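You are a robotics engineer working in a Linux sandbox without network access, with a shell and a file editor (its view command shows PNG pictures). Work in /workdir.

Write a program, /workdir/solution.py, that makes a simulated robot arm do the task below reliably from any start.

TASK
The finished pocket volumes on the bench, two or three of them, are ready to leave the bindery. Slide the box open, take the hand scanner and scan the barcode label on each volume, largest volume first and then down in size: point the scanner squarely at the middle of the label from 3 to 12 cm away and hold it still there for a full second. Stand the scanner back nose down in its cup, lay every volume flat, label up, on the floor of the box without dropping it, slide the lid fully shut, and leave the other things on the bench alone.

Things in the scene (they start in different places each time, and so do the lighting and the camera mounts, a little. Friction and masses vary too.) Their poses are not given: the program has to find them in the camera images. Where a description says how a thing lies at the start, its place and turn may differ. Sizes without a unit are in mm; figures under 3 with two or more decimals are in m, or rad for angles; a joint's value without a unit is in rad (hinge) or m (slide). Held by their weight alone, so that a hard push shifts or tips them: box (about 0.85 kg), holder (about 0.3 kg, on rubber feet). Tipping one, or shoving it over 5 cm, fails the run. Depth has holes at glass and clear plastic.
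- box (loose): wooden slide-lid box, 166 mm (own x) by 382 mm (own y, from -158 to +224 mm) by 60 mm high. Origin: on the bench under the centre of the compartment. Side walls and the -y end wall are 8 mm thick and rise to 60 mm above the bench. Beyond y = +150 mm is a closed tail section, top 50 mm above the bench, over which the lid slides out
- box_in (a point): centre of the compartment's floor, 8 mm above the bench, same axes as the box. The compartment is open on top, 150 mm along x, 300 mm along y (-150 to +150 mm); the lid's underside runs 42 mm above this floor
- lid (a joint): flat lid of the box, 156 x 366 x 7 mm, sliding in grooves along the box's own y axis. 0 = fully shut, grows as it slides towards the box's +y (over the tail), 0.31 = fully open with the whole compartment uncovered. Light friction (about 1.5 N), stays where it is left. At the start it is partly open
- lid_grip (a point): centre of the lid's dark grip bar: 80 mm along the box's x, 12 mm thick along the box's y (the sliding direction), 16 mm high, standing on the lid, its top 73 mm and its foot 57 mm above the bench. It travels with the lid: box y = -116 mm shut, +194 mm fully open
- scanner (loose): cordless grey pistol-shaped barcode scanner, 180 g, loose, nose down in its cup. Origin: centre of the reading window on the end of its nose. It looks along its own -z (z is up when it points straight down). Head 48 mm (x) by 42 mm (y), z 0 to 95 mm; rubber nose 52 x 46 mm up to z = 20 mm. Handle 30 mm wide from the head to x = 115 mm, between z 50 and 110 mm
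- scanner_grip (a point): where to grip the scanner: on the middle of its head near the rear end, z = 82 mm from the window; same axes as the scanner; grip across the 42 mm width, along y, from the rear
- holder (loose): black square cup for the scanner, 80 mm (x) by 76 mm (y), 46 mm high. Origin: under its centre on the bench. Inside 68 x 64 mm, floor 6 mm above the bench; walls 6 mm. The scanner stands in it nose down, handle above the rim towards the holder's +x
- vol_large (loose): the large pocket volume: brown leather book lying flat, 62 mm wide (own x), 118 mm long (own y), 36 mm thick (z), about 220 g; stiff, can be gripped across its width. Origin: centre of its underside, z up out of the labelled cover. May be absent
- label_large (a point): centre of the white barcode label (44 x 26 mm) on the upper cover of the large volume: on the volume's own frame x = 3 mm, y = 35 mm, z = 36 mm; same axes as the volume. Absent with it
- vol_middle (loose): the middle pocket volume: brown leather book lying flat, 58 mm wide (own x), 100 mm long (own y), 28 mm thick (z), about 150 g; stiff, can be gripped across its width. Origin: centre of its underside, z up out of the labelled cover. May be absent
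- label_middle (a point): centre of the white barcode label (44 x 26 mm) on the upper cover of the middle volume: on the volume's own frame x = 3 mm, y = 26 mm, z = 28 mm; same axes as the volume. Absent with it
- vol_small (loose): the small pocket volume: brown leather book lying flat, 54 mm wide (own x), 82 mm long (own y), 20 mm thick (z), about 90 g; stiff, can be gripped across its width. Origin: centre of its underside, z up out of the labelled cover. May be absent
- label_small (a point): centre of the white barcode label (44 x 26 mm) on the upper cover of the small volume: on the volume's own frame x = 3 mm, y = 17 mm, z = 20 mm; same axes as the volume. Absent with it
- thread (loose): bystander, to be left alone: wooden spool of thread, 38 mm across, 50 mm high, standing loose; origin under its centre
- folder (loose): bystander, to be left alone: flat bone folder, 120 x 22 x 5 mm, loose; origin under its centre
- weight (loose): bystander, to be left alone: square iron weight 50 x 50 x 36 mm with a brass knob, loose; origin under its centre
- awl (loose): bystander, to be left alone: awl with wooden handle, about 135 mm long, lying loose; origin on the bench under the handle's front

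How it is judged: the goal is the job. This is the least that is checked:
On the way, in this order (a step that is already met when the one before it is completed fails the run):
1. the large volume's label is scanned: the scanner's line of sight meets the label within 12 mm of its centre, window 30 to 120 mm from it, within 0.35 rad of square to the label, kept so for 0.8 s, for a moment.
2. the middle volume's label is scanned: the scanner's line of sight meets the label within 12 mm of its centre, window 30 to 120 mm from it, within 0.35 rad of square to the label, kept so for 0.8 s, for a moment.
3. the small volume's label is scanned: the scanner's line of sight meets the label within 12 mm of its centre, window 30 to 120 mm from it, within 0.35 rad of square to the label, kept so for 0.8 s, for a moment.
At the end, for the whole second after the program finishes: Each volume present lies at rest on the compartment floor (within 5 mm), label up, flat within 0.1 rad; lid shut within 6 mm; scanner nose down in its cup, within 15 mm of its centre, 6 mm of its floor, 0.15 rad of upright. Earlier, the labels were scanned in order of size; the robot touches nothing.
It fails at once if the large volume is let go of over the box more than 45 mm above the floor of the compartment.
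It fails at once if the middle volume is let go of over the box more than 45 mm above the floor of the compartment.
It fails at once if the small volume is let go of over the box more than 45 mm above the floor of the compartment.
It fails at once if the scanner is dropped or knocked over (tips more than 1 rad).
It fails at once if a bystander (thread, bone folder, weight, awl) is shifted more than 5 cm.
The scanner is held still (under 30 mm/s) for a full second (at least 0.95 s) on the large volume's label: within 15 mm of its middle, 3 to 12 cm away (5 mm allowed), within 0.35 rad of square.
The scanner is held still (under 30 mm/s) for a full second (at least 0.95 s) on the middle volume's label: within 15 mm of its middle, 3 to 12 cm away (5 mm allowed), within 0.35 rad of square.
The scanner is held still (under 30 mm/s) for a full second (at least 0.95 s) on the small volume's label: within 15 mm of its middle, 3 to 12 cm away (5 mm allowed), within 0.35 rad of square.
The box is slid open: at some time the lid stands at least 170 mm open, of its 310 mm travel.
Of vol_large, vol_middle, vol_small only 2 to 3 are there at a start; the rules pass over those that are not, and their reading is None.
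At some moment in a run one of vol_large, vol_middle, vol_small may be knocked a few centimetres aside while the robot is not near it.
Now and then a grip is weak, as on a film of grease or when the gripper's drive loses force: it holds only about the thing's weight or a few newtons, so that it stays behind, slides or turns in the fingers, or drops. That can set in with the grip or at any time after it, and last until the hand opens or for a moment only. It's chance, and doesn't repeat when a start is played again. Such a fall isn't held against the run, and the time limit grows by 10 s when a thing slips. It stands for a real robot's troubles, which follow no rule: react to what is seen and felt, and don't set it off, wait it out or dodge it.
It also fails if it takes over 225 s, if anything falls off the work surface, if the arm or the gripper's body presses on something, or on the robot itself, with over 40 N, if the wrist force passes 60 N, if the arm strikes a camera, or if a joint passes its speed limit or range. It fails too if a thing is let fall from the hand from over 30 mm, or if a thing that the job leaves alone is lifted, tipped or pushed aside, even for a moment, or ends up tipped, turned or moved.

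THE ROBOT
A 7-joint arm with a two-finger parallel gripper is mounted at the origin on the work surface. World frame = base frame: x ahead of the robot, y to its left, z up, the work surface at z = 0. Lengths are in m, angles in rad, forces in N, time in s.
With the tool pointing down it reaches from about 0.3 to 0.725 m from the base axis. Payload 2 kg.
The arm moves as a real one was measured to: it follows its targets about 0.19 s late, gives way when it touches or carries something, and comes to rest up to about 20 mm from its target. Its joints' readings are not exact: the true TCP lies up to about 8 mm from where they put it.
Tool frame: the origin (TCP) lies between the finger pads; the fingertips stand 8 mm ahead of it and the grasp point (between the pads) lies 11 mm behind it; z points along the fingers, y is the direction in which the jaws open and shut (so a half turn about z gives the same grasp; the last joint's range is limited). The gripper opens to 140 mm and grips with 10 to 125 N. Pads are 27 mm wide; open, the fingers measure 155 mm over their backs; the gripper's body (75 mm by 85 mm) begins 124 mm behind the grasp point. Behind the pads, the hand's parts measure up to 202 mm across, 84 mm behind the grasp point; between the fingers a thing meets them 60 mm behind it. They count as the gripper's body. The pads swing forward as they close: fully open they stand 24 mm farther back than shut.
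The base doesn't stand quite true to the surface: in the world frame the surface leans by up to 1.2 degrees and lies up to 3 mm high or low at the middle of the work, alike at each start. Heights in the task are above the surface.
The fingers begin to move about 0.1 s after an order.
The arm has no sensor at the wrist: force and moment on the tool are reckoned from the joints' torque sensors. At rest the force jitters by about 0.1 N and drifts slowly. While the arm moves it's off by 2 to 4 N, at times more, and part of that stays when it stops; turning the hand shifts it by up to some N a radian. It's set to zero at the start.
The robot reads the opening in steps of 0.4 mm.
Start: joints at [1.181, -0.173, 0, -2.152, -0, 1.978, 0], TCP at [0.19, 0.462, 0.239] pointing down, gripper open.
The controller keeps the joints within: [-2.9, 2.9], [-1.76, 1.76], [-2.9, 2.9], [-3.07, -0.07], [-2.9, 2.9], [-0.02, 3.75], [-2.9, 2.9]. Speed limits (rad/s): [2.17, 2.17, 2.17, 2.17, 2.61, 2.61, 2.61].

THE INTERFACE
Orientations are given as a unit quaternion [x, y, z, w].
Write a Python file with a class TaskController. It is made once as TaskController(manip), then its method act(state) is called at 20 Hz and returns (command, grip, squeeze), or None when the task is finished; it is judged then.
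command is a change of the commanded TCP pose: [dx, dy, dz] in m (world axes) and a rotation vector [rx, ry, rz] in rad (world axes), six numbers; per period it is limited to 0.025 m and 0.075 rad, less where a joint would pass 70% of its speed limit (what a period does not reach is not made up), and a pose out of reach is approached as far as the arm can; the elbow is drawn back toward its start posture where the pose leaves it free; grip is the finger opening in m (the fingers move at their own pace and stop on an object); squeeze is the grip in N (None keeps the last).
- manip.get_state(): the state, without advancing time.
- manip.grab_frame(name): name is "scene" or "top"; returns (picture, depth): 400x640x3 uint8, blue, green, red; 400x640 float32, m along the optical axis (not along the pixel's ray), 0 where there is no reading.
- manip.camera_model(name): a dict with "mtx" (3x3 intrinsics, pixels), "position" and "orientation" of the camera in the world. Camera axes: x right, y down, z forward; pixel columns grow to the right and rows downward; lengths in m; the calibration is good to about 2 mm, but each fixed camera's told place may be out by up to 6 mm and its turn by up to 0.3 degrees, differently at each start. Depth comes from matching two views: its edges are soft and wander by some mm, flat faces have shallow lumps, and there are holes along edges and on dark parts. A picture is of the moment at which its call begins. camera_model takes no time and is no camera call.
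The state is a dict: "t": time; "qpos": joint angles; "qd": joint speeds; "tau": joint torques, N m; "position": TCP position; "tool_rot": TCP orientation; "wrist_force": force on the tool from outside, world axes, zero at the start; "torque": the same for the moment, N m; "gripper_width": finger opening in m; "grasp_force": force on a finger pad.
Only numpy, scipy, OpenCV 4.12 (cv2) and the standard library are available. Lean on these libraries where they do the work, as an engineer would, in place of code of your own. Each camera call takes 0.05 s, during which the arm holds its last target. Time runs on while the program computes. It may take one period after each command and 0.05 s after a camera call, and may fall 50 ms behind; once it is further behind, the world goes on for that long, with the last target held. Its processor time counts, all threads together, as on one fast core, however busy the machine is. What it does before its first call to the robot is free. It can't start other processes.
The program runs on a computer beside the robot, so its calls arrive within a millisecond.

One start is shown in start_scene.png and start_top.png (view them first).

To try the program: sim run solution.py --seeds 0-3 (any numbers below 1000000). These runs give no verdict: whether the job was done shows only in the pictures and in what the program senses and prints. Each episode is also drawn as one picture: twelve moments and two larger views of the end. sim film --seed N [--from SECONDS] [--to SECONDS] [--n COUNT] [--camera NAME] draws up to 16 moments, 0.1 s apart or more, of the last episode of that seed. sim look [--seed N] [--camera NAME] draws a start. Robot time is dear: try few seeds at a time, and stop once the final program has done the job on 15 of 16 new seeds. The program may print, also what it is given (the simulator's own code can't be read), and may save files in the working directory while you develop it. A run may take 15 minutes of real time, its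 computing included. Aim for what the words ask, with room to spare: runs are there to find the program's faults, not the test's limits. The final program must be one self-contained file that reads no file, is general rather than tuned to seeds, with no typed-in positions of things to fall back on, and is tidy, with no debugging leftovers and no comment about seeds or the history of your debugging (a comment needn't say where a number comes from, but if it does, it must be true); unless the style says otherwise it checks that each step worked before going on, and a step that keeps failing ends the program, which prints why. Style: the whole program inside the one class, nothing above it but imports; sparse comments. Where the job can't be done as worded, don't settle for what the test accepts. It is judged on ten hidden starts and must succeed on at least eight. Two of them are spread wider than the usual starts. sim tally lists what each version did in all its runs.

```bash
cd /workdir; ls -la; sim --help; sim run --help; nproc; python3 -c "import numpy,scipy,cv2;print(numpy.__version__,scipy.__version__,cv2.__version__)"
```

View /workdir/start_scene.png

View /workdir/start_top.png

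```text
total 672
drwxr-xr-x  3 agent agent   4096 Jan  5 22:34 .
drwxr-xr-x 23 root  root    4096 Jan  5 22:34 ..
drwxr-xr-x  2 agent agent   4096 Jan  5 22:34 pics
-rw-r--r--  1 agent agent 343925 Jan  1  1970 start_scene.png
-rw-r--r--  1 agent agent 328425 Jan  1  1970 start_top.png
usage: sim [-h] {run,look,film,tally} ...

positional arguments:
  {run,look,film,tally}

options:
  -h, --help            show this help message and exit
usage: sim run [-h] [--seeds SEEDS] [--film] program

positional arguments:
  program

options:
  -h, --help     show this help message and exit
  --seeds SEEDS
  --film
4
2.3.5 1.16.1 4.12.0
```

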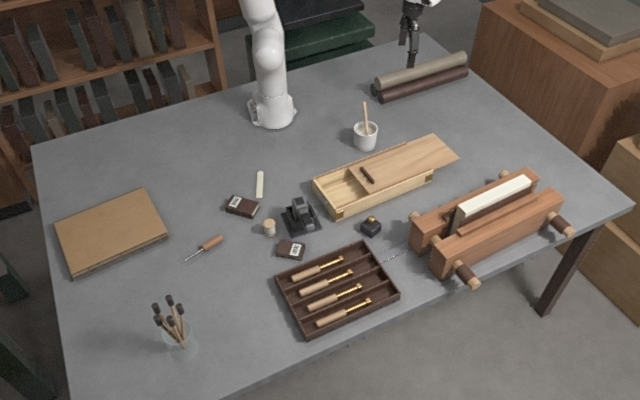

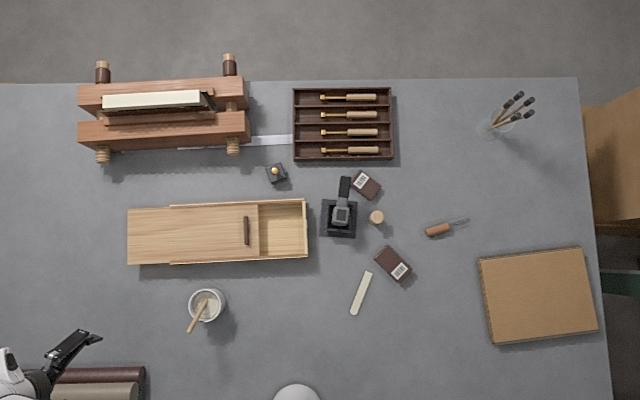

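```bash
cd /workdir; sim look --help; sim film --help; sim tally; mkdir -p data; cat > cap.py <<'E'
import numpy as np, pickle, time, os
class TaskController:
    def __init__(s, m): s.m=m
    def act(s, st):
        d={'st':st}
        for n in ('top','scene'):
            d[n]=[s.m.grab_frame(n) for _ in range(4)]
            d[n+'_m']=s.m.camera_model(n)
        k=len(os.listdir('/workdir/data'))
        pickle.dump(d,open('/workdir/data/%d_%d.pkl'%(k,os.getpid()),'wb'))
        print(k,os.getpid(),st,d['top_m'],d['scene_m'])
        return None
E
time sim run cap.py --seeds 0-1; ls data pics
```

```text
usage: sim look [-h] [--seed SEED] [--camera CAMERA]

options:
  -h, --help       show this help message and exit
  --seed SEED
  --camera CAMERA
usage: sim film [-h] [--seed SEED] [--from START] [--to STOP] [--n N]
                [--camera CAMERA]

options:
  -h, --help       show this help message and exit
  --seed SEED
  --from START
  --to STOP
  --n N
  --camera CAMERA
no runs yet
seed 0: ran (1.7 s)
  peaks (forces smoothed over 0.04 s; joint_speed as a share of its limit): {'wrist_N': 0.05, 'joint_speed': 0.0}
  printed:
    1 869 {'t': 0.0, 'qpos': array([ 1.18098934e+00, -1.69446997e-01,  4.11199075e-06, -2.15721377e+00,
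           -1.80683124e-07,  1.97794667e+00,  1.99644939e-05]), 'qd': array([-2.51525525e-03, -1.23803244e-03, -2.20376544e-03, -6.53793817e-05,
            1.31791338e-03,  3.74176139e-03,  2.21435445e-04]), 'tau': array([  0.42376303, -26.32771669,   0.34447653,  25.11216886,
             0.67733474,   2.92347472,   0.05599692]), 'position': array([0.18892726, 0.45987301, 0.23458761]), 'tool_rot': array([ 0.83065976,  0.5567587 , -0.00407832,  0.00273417]), 'wrist_force': array([0., 0., 0.]), 'torque': array([-0.00237265, -0.00153472, -0.00356884]), 'grasp_force': 0.0, 'gripper_width': 0.13987} {'mtx': array([[419.00903317,   0.        , 319.9395824 ],
           [  0.        , 419.00903317, 198.31116527],
           [  0.        ,   0.        ,   1.        ]]), 'position': array([ 0.39489368, -0.05699202,  1.21054322]), 'orientation': array([-0.70280618,  0.70708354, -0.06128309,  0.04838112])} {'mtx': array([[509.78199152,   0.        , 318.73904089],
           [  0.        , 509.78199152, 200.34595834],
           [  0.        ,   0.        ,   1.        ]]), 'position': array([ 1.5210743, -0.4910095,  1.3043533]), 'orientation': array([ 0.78858491,  0.50680276, -0.19073325, -0.29138571])}
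seed 1: ran (1.7 s)
  peaks (forces smoothed over 0.04 s; joint_speed as a share of its limit): {'wrist_N': 0.05, 'joint_speed': 0.0}
  printed:
    0 870 {'t': 0.0, 'qpos': array([ 1.18100218e+00, -1.69435230e-01, -1.37935859e-05, -2.15722655e+00,
            3.44626781e-06,  1.97798063e+00, -5.41336548e-06]), 'qd': array([-0.00211479, -0.000221  ,  0.00302103,  0.00230373,  0.00166167,
            0.00166305,  0.00100601]), 'tau': array([  0.42645592, -26.30767904,   0.35410937,  25.13602144,
             0.69518403,   2.93117058,   0.05568318]), 'position': array([0.1889302 , 0.45987731, 0.23457864]), 'tool_rot': array([ 0.83065445,  0.55676666, -0.00407622,  0.00272886]), 'wrist_force': array([0., 0., 0.]), 'torque': array([ 0.00352176, -0.00805763,  0.00238393]), 'grasp_force': 0.0, 'gripper_width': 0.13987} {'mtx': array([[419.00903317,   0.        , 319.9395824 ],
           [  0.        , 419.00903317, 198.31116527],
           [  0.        ,   0.        ,   1.        ]]), 'position': array([ 0.37622932, -0.04639495,  1.23185653]), 'orientation': array([-0.69789757,  0.71150271, -0.0628472 ,  0.05247002])} {'mtx': array([[509.78199152,   0.        , 318.73904089],
           [  0.        , 509.78199152, 200.34595834],
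           [  0.        ,   0.        ,   1.        ]]), 'position': array([ 1.52473467, -0.51526369,  1.26796255]), 'orientation': array([ 0.79072382,  0.49749668, -0.19141239, -0.30102192])}
2 run
data:
0_870.pkl
1_869.pkl

pics:

real	0m3.502s
user	0m0.021s
sys	0m0.004s
```

```bash
cd /workdir; rm data/*; cat > cap.py <<'E'
import numpy as np, pickle, time, os
class TaskController:
    def __init__(s, m): s.m=m
    def act(s, st):
        d={'st':st}
        for n in ('top','scene'):
            d[n]=[s.m.grab_frame(n) for _ in range(4)]
            d[n+'_m']=s.m.camera_model(n)
        pickle.dump(d,open('/workdir/data/p%d.pkl'%(os.getpid()),'wb'))
        print('PID',os.getpid())
        return None
E
sim run cap.py --seeds 0-15 > cap.log; python3 - <<'E'
import re,os
t=open('cap.log').read()
for s,p in re.findall(r'seed (\d+):.*?PID (\d+)',t,re.S): os.rename(f'data/p{p}.pkl',f'data/s{s}.pkl')
import pickle,cv2,numpy as np
ims=[pickle.load(open(f'data/s{i}.pkl','rb'))['top'][0][0] for i in range(16)]
for k in range(2):
  cv2.imwrite(f'pics/m{k}.png',np.vstack([np.hstack(ims[k*8+i*2:k*8+i*2+2]) for i in range(4)]))
E
ls data
```

View /workdir/pics/m0.png

View /workdir/pics/m1.png

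```text
s0.pkl
s1.pkl
s10.pkl
s11.pkl
s12.pkl
s13.pkl
s14.pkl
s15.pkl
s2.pkl
s3.pkl
s4.pkl
s5.pkl
s6.pkl
s7.pkl
s8.pkl
s9.pkl
```

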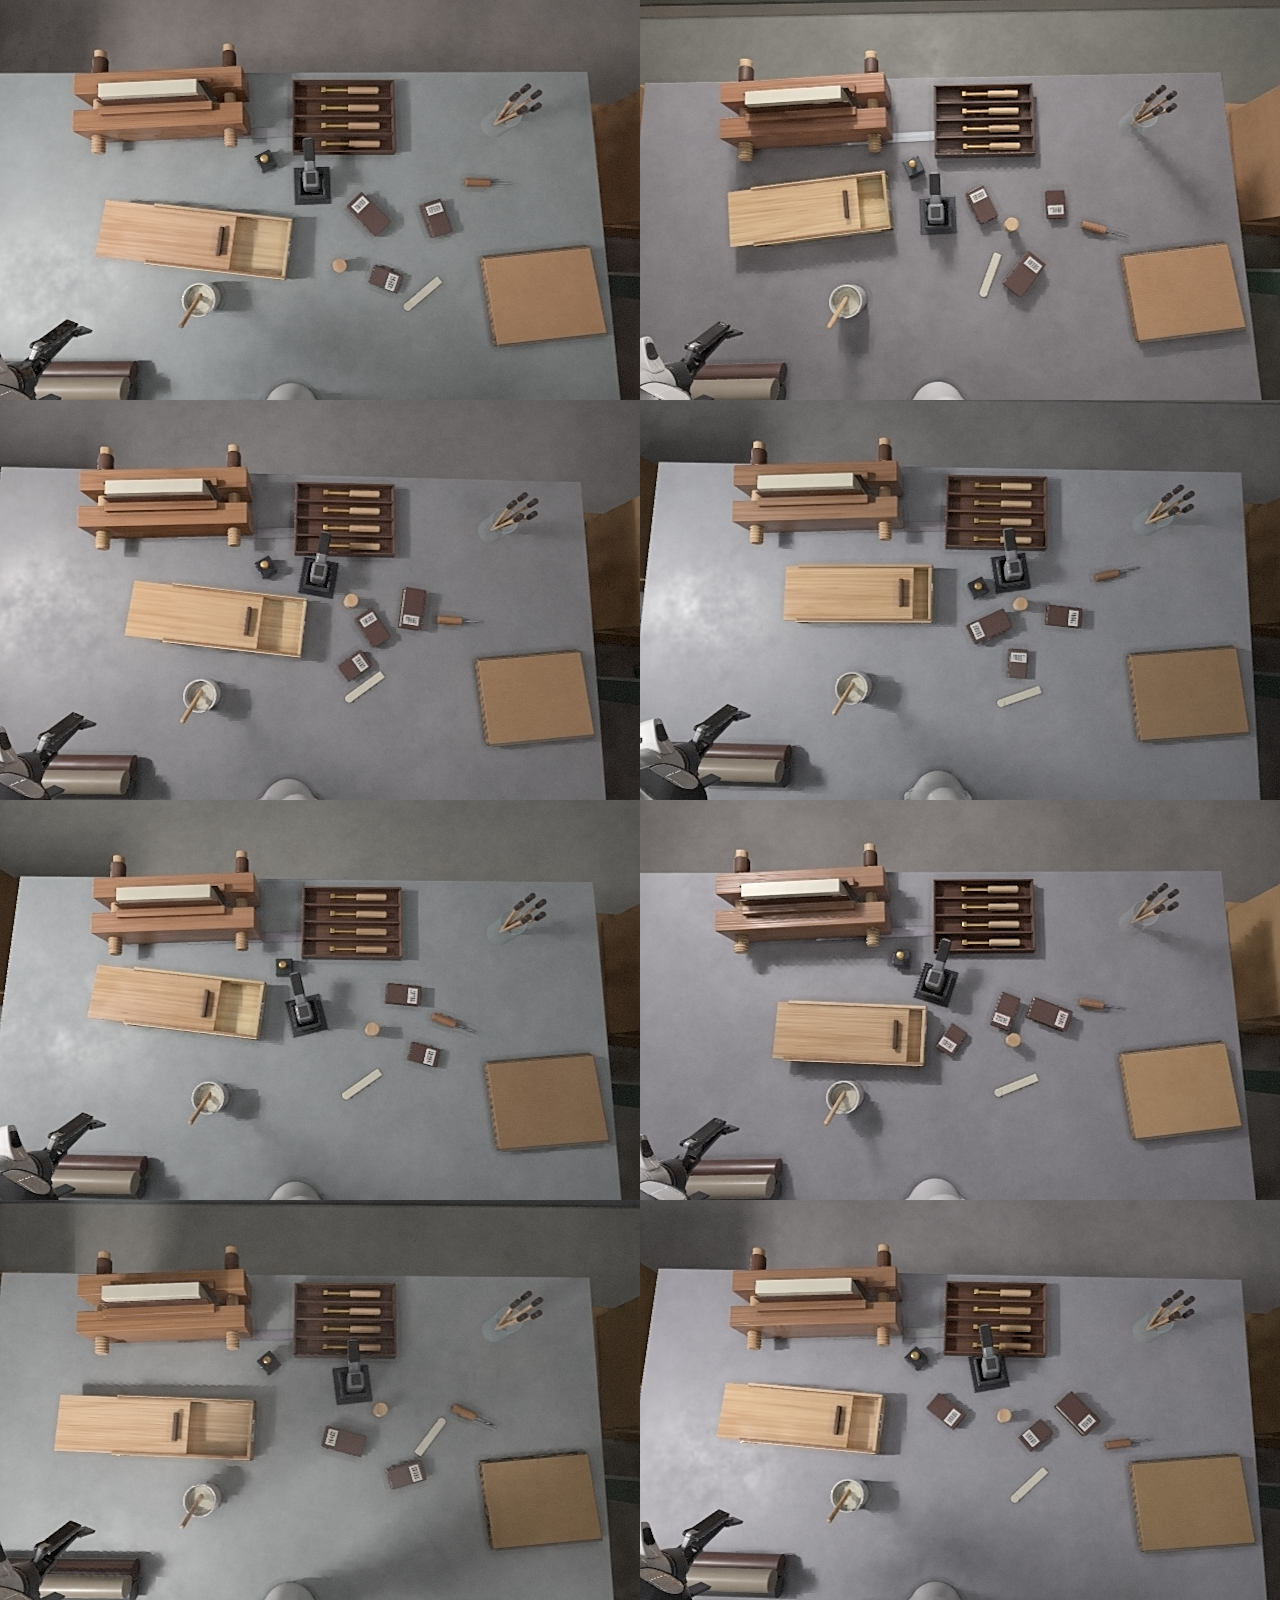

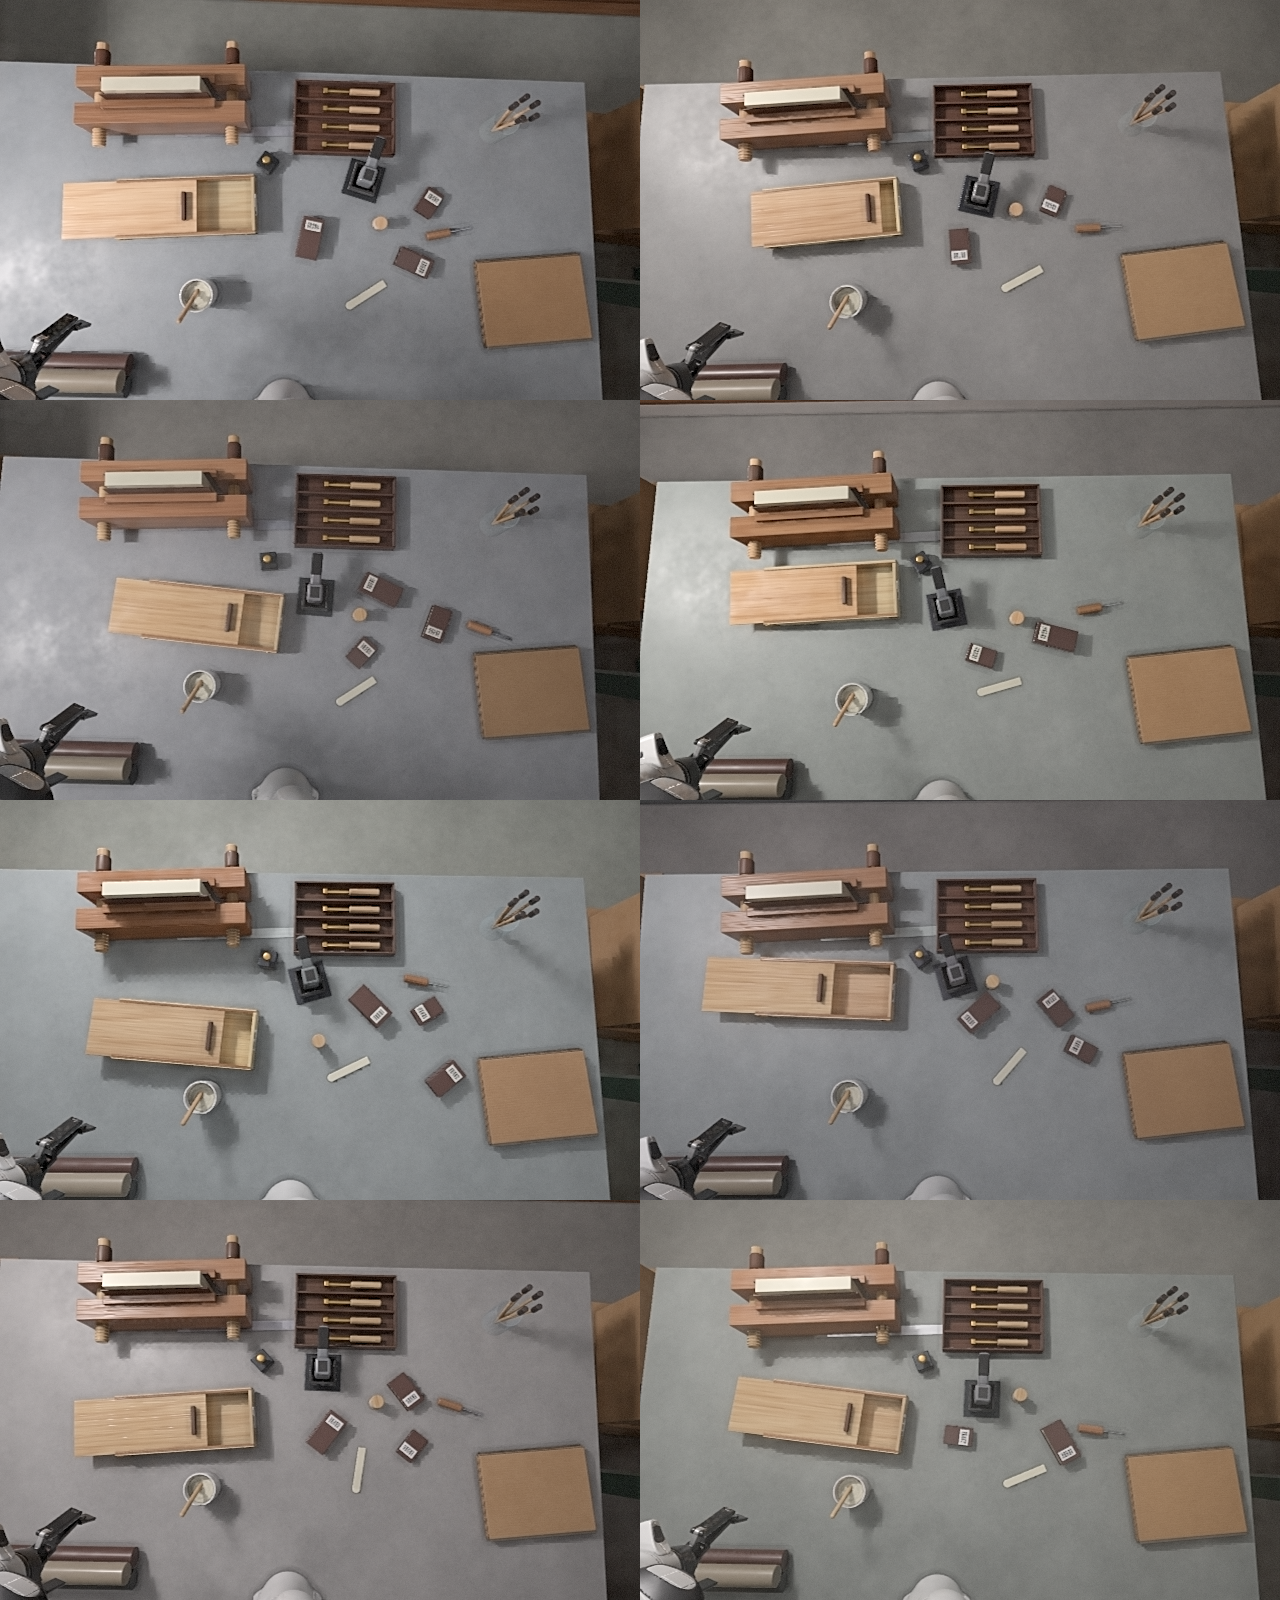

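```bash
cd /workdir; cat > ex.py <<'E'
import pickle,cv2,numpy as np,sys
from scipy.spatial.transform import Rotation as R
def cloud(d,m):
    K=m['mtx'];v,u=np.mgrid[:400,:640]
    P=np.stack([(u-K[0,2])/K[0,0]*d,(v-K[1,2])/K[1,1]*d,d],-1)
    return P@R.from_quat(m['orientation']).as_matrix().T+m['position']
def plane(P,ok):
    s=ok&(abs(P[...,2])<.03)&(P[...,0]>.15)&(P[...,0]<.8)&(abs(P[...,1])<.6)
    Q=P[s];A=np.c_[Q[:,0]-.5,Q[:,1],np.ones(len(Q))];k=np.ones(len(Q),bool)
    for t in(.01,.006,.004,.003,.003):
        c=np.linalg.lstsq(A[k],Q[k,2],rcond=None)[0];r=Q[:,2]-A@c;k=abs(r)<t
    return c,r[k].std()
if __name__=='__main__':
  for s in range(16):
    D=pickle.load(open(f'data/s{s}.pkl','rb'));out=[]
    for n in('top','scene'):
        ds=np.array([f[1] for f in D[n]]);cnt=(ds>0).sum(0);d=ds.sum(0)/np.maximum(cnt,1)
        P=cloud(d,D[n+'_m']);c,sd=plane(P,d>0)
        print(s,n,np.round(c*1000,1),round(sd*1000,2),'tnoise',np.median(ds.std(0)[cnt==4])*1000,end=' | ')
        h=P[...,2]-(c[0]*(P[...,0]-.5)+c[1]*P[...,1]+c[2])
        col=cv2.applyColorMap(np.clip((h+.01)/.13*255,0,255).astype('u1'),cv2.COLORMAP_TURBO);col[d==0]=0
        sl=np.s_[120:320,70:470] if n=='top' else np.s_[110:310,120:520]
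        im=np.mean([f[0] for f in D[n]],0).astype('u1')
        cv2.imwrite(f'pics/d{s}{n}.png',cv2.resize(np.vstack([im[sl],col[sl]]),None,fx=4,fy=4,interpolation=cv2.INTER_NEAREST))
    print()
E
python3 ex.py
```

View /workdir/pics/d2top.png

View /workdir/pics/d2scene.png

```text
0 top [ 11.2 -15.3   2.3] 1.51 tnoise 2.3550856 | 0 scene [  9.1 -12.7   4.3] 1.66 tnoise 4.746084 | 
1 top [ 11.  -11.9   4.1] 1.52 tnoise 2.4415538 | 1 scene [ 20.2 -11.6  -3.7] 1.65 tnoise 4.690778 | 
2 top [ 15.4 -15.5   4.3] 1.52 tnoise 2.461112 | 2 scene [18.6 -7.  -5.2] 1.63 tnoise 4.742925 | 
3 top [ 12.6 -19.    2.2] 1.52 tnoise 2.4083934 | 3 scene [ 21.  -18.1  -0.2] 1.66 tnoise 4.7682657 | 
4 top [ 13.4 -13.9  -9.3] 1.5 tnoise 2.4853566 | 4 scene [ 10.5 -15.5  10.5] 1.65 tnoise 4.7848406 | 
5 top [ 12.  -15.7  -4.7] 1.51 tnoise 2.4122074 | 5 scene [ 11.2 -18.8   1. ] 1.66 tnoise 4.764448 | 
6 top [ 13.3 -18.1  -3.5] 1.49 tnoise 2.4330988 | 6 scene [ 14.7 -12.7   4.1] 1.62 tnoise 4.751426 | 
7 top [ 16.4 -16.6  -2. ] 1.49 tnoise 2.3911512 | 7 scene [  8.7 -15.9  11.9] 1.66 tnoise 4.592089 | 
8 top [ 11.9 -17.5   6.6] 1.51 tnoise 2.4185622 | 8 scene [ 19.6 -16.7   3.5] 1.65 tnoise 4.692489 | 
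9 top [ 12.9 -16.8   0.5] 1.49 tnoise 2.4536896 | 9 scene [ 16.6 -10.    4.2] 1.65 tnoise 4.6781597 | 
10 top [ 12.1 -11.2  -3.6] 1.52 tnoise 2.4506621 | 10 scene [ 17.7 -11.    0.5] 1.64 tnoise 4.689909 | 
11 top [  9.9 -16.9   0.5] 1.53 tnoise 2.4765437 | 11 scene [ 13.7 -15.2   0.8] 1.66 tnoise 4.666216 | 
12 top [ 14.5 -13.8  -3.4] 1.51 tnoise 2.4214697 | 12 scene [ 21.6 -19.1   1. ] 1.65 tnoise 4.713701 | 
13 top [ 19.4 -13.5   8.9] 1.5 tnoise 2.4052908 | 13 scene [ 14.  -14.7   2.7] 1.66 tnoise 4.863398 | 
14 top [ 13.1 -17.2   5.6] 1.51 tnoise 2.3858595 | 14 scene [18.4 -8.1 -0.1] 1.64 tnoise 4.80351 | 
15 top [  9.9 -13.9   2.2] 1.51 tnoise 2.4258547 | 15 scene [ 15.7 -11.4   2.9] 1.64 tnoise 4.7075105 |
```

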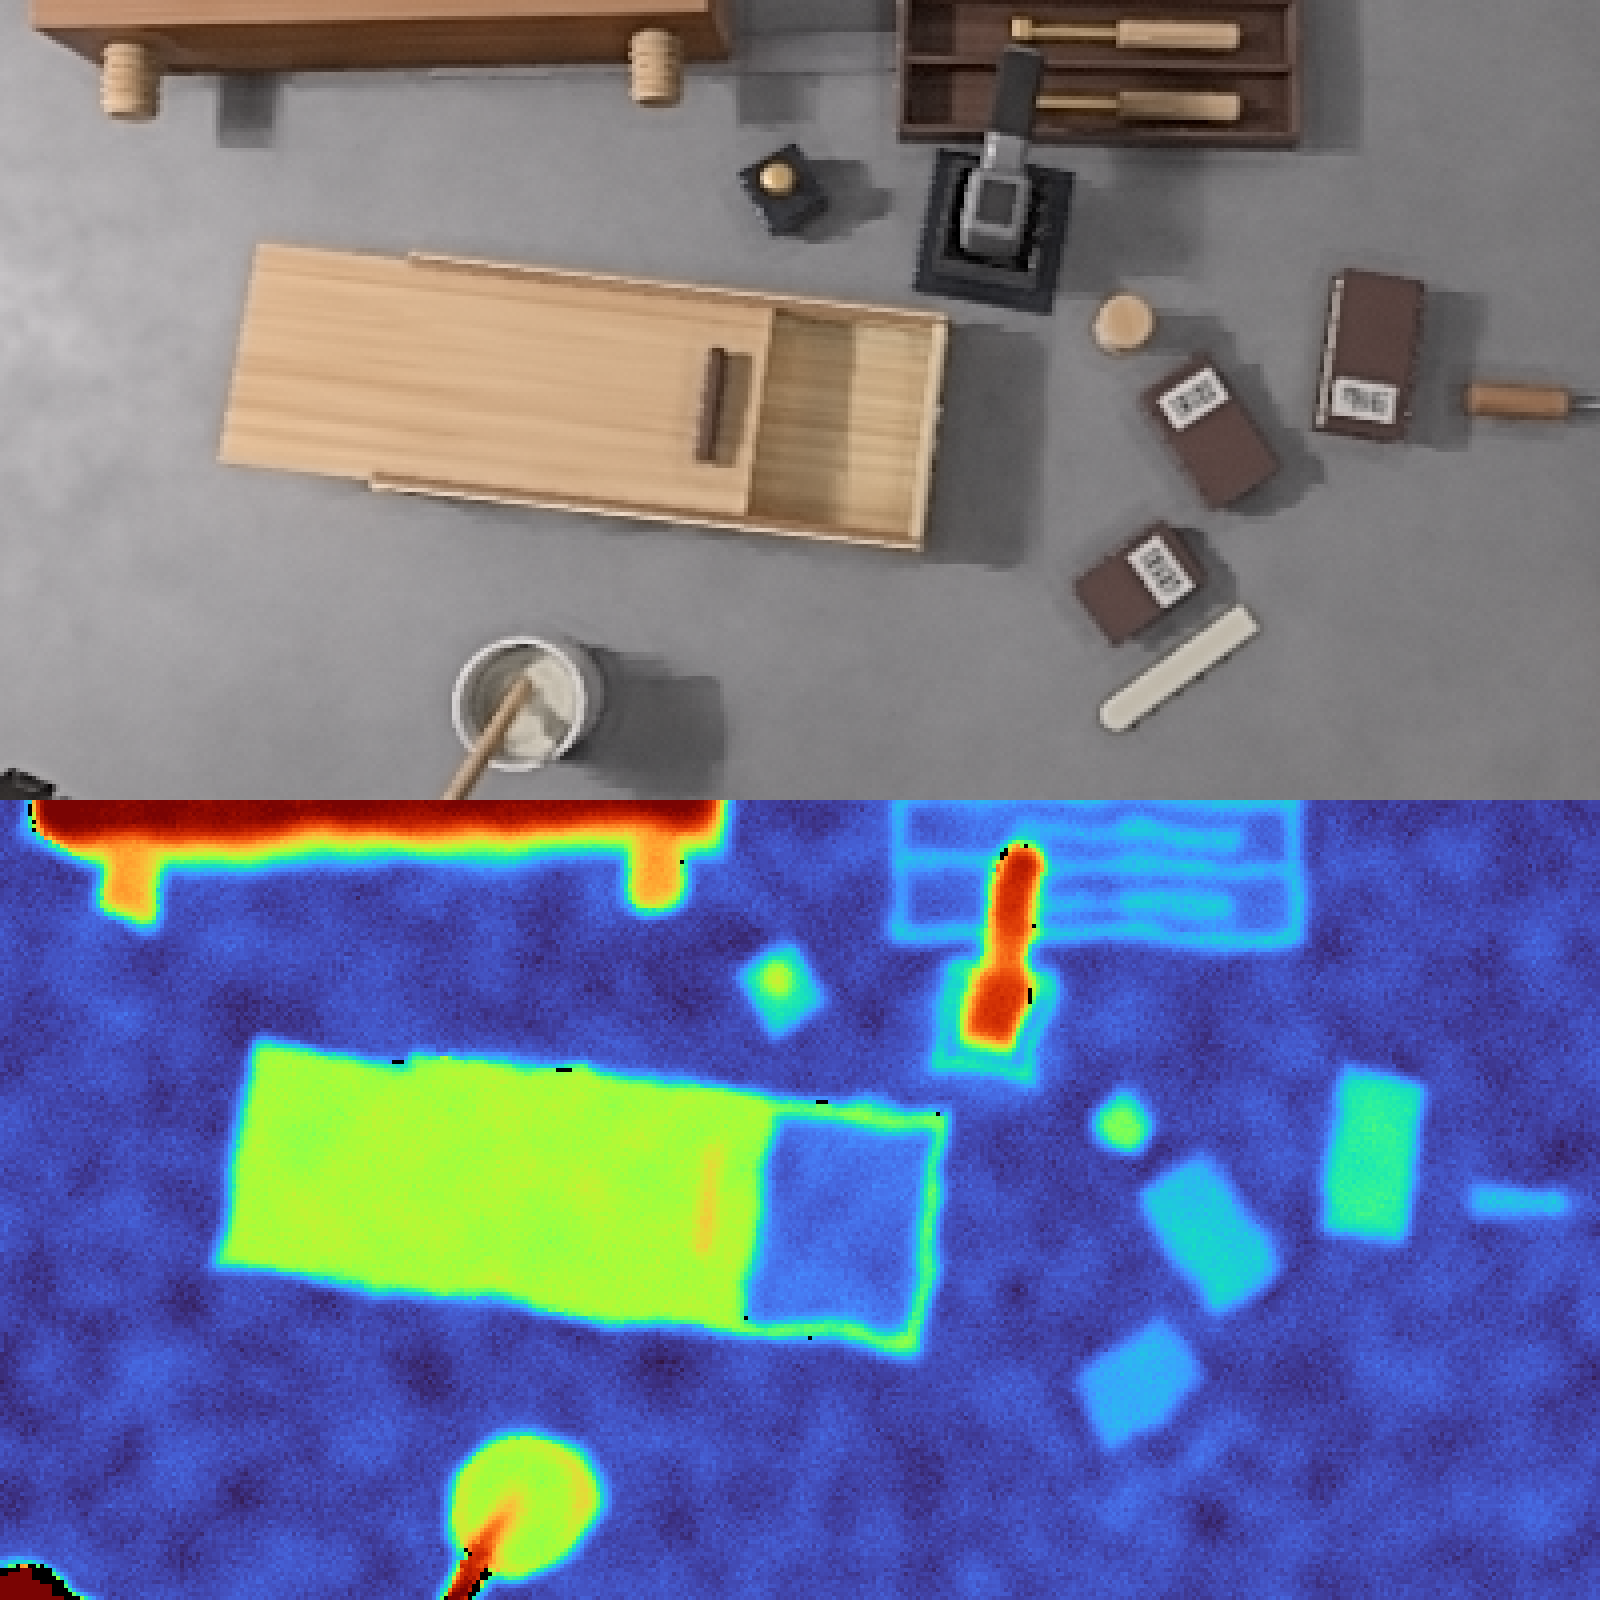

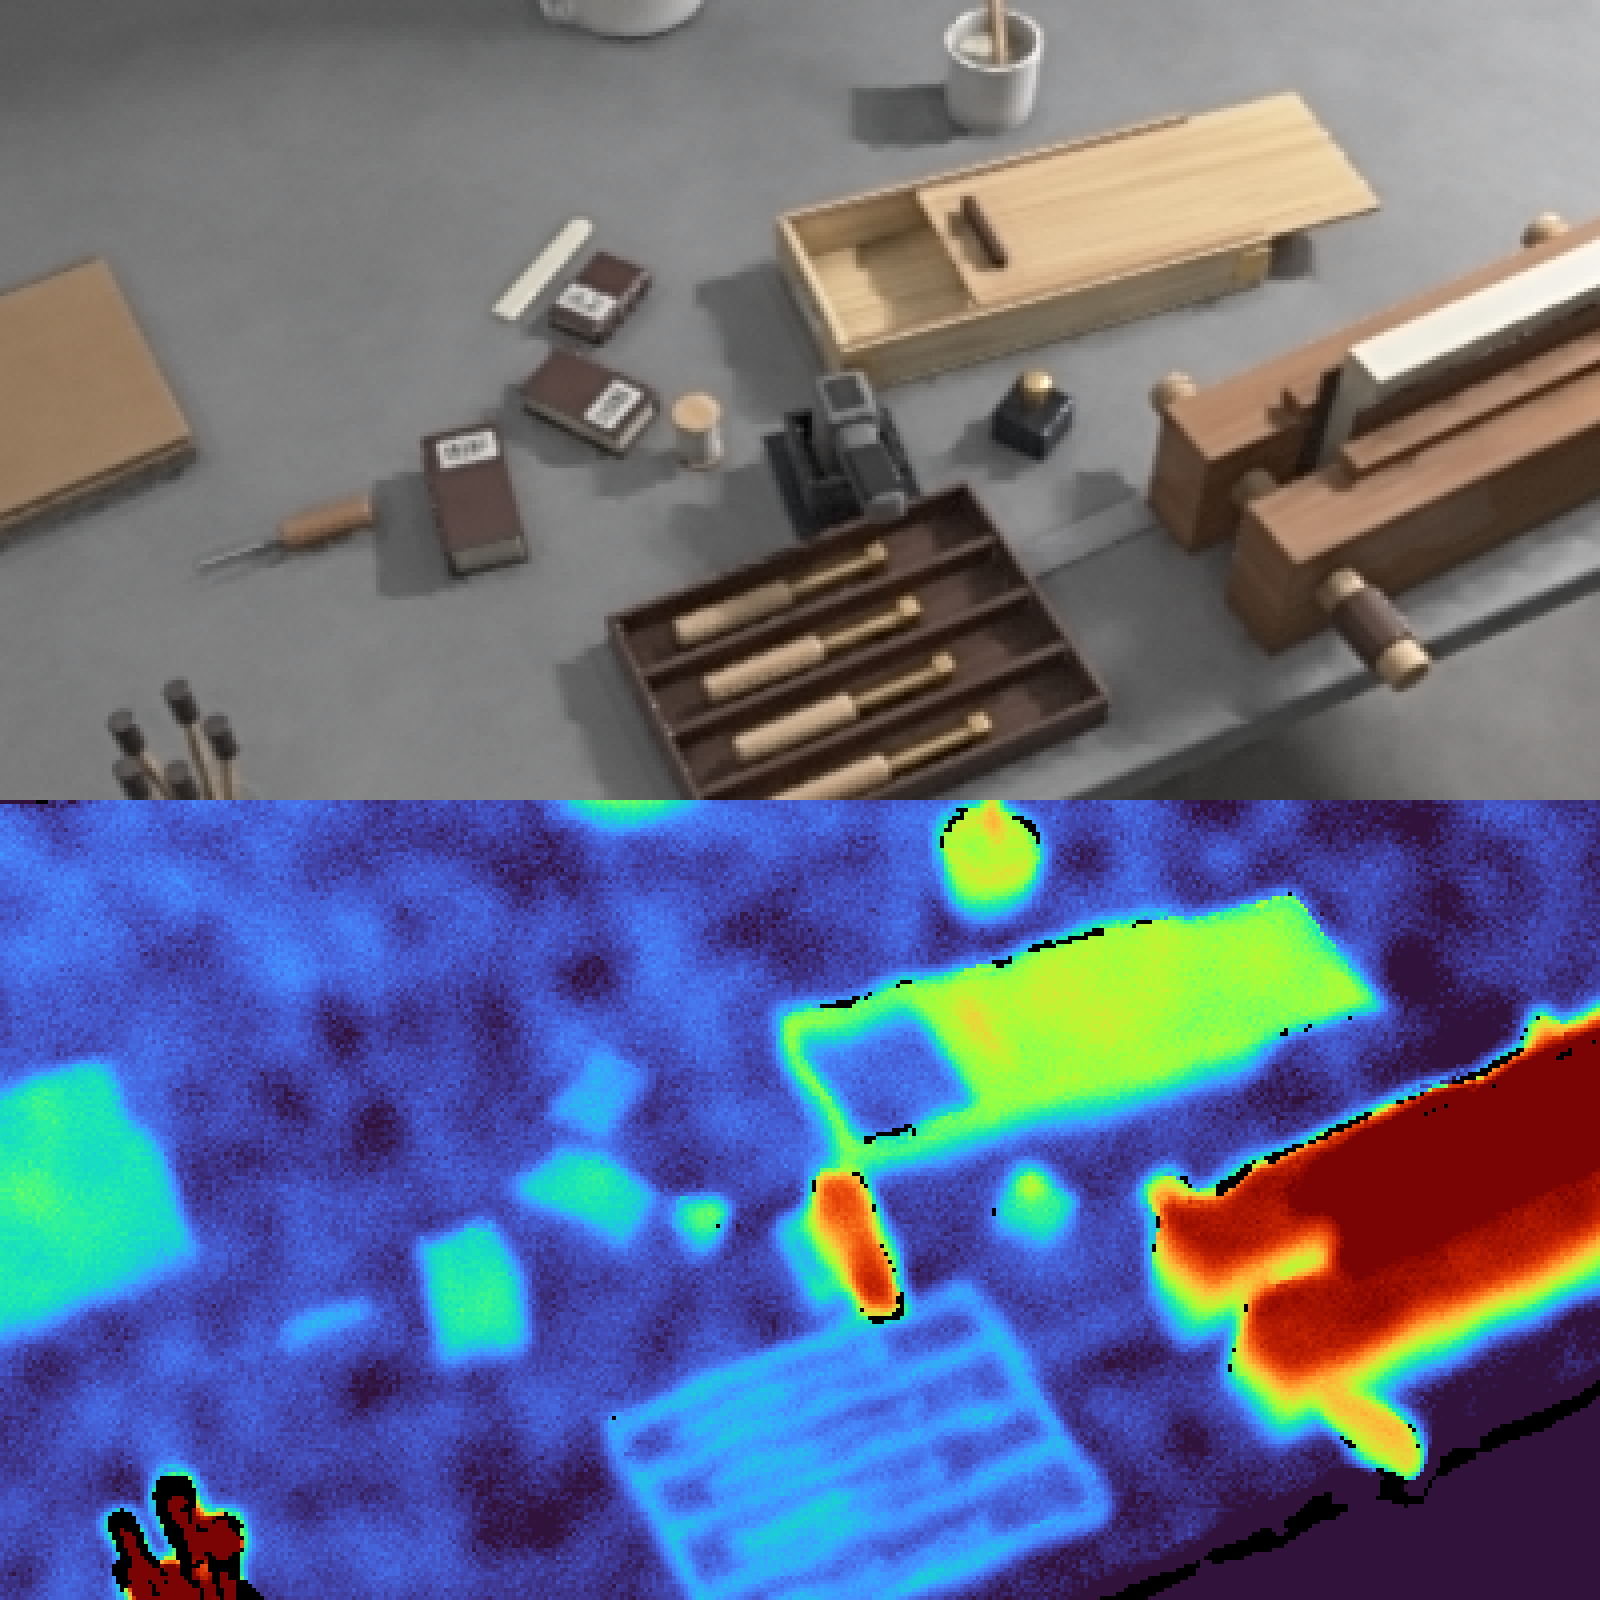

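```bash
cd /workdir; mkdir -p log; cat > exp1.py <<'E'
import numpy as np, pickle, os
from scipy.spatial.transform import Rotation as R
class TaskController:
    def __init__(s, m):
        s.m=m; s.g=s.run(); s.L=[]; s.F=[]; s.grip=0.; s.tag=''
    def act(s, st):
        s.st=st; s.p=st['position']; s.r=R.from_quat(st['tool_rot'])
        try: c=next(s.g)
        except StopIteration:
            pickle.dump((s.L,s.F,{n:s.m.camera_model(n) for n in('top','scene')}),open('/workdir/log/p%d.pkl'%os.getpid(),'wb'));print('PID',os.getpid());return None
        s.L.append(dict(st,c=c,ref=s.ref.copy(),rref=s.rref.as_quat(),tag=s.tag))
        return c,s.grip,30
    def down(s,yaw,tilt=0): return R.from_euler('z',yaw)*R.from_euler('y',-tilt)*R.from_euler('x',np.pi)
    def move(s,p,r,v=.25):
        p=np.array(p);p0,r0=s.ref.copy(),s.rref;w=(r*r0.inv()).as_rotvec()
        n=int(max(np.linalg.norm(p-p0)/v,np.linalg.norm(w)/.7,.4)*20);a0=0;s.tag='m'
        for i in range(1,n+1):
            u=i/n;a=u*u*(3-2*u);s.ref=p0+a*(p-p0);s.rref=R.from_rotvec(a*w)*r0
            yield np.r_[p-p0,w]*(a-a0);a0=a
    def hold(s,n,k=0):
        s.tag='k' if k else 'h'
        for i in range(n): yield k*np.r_[s.ref-s.p,(s.rref*s.r.inv()).as_rotvec()]
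    def snap(s):
        s.F.append(dict(st=s.st,**{n:[s.m.grab_frame(n) for _ in range(2)] for n in('top','scene')}))
    def run(s):
        s.ref=s.p.copy();s.rref=s.r;s.snap()
        yield from s.move([.3,.42,.28],s.down(.8))
        for p,y,t in [([.48,.38,.16],0,0),([.5,.1,.18],0,.7),([.42,-.1,.16],0,.7),([.42,-.1,.16],-1.57,.7),([.42,-.1,.16],1.57,.7),([.42,-.1,.16],0,0),([.45,-.42,.12],0,0),([.25,-.3,.04],0,0)]:
            yield from s.move(p,s.down(y,t));yield from s.hold(12);yield from s.hold(35,.12);s.snap()
        f0=s.st['wrist_force'][2];s.tag='t'
        for i in range(80):
            if s.st['wrist_force'][2]-f0>12:break
            s.ref[2]-=.001;yield np.array([0,0,-.001,0,0,0])
        yield from s.hold(10);s.snap()
        yield from s.move([.25,-.3,.08],s.down(0))
E
cat > run.sh <<'E'
#!/bin/bash
sim run $1 --seeds $2 > run.log; cat run.log
python3 - <<'P'
import re,os
for b in re.split(r'(?m)^seed ',open('run.log').read())[1:]:
    m=re.search(r'PID (\d+)',b)
    if m: os.rename(f'log/p{m[1]}.pkl','log/s%s.pkl'%b.split(':')[0])
P
E
chmod +x run.sh; ./run.sh exp1.py 4-4; python3 -c "import matplotlib; print(matplotlib.__version__)"; python3 - <<'E'
import pickle,numpy as np,cv2
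from scipy.spatial.transform import Rotation as R
np.set_printoptions(precision=1,suppress=True,linewidth=200)
L,F,M=pickle.load(open('log/s4.pkl','rb'))
cmd=L[0]['position'].copy()
for i,l in enumerate(L):
    cmd+=l['c'][:3]
    if i%5==0 or (l['tag']=='t' and i%2==0): print('%.2f'%l['t'],l['tag'],(l['position']-l['ref'])*1e3,(R.from_quat(l['tool_rot'])*R.from_quat(l['rref']).inv()).as_rotvec()*1e3,'bias',(cmd-l['ref'])*1e3,'F',l['wrist_force'],'z%.1f w%.1f %.1f'%(l['position'][2]*1e3,l['gripper_width']*1e3,l['grasp_force']))
rows=[]
for n in('top','scene'):
    m=M[n];ims=[]
    for f in F[1:9]:
        q=m['mtx']@R.from_quat(m['orientation']).inv().apply(f['st']['position']-m['position']);q=q[:2]/q[2]
        im=cv2.resize(cv2.getRectSubPix(f[n][0][0],(80,80),tuple(q)),None,fx=5,fy=5,interpolation=cv2.INTER_CUBIC);cv2.circle(im,(200,200),3,(0,0,255),-1);ims.append(im)
    rows+=[np.hstack(ims[:4]),np.hstack(ims[4:])]
cv2.imwrite('pics/g.png',np.vstack(rows))
E
```

View /workdir/pics/g.png

```text
seed 4: stopped at 9.71 s: the arm or the gripper's body pressed on something with over 40 N (9.71 s)
  peaks (forces smoothed over 0.04 s; joint_speed as a share of its limit): {'wrist_N': 4.94, 'joint_speed': 0.71}
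seed 4 drawn, picture: /workdir/pics/film_19_4.png
1 run
Traceback (most recent call last):
  File "<string>", line 1, in <module>
    import matplotlib; print(matplotlib.__version__)
    ^^^^^^^^^^^^^^^^^
ModuleNotFoundError: No module named 'matplotlib'
Traceback (most recent call last):
  File "<stdin>", line 4, in <module>
FileNotFoundError: [Errno 2] No such file or directory: 'log/s4.pkl'
```

```text
The path /workdir/pics/g.png does not exist. Please provide a valid path.
```

View /workdir/pics/film_19_4.png

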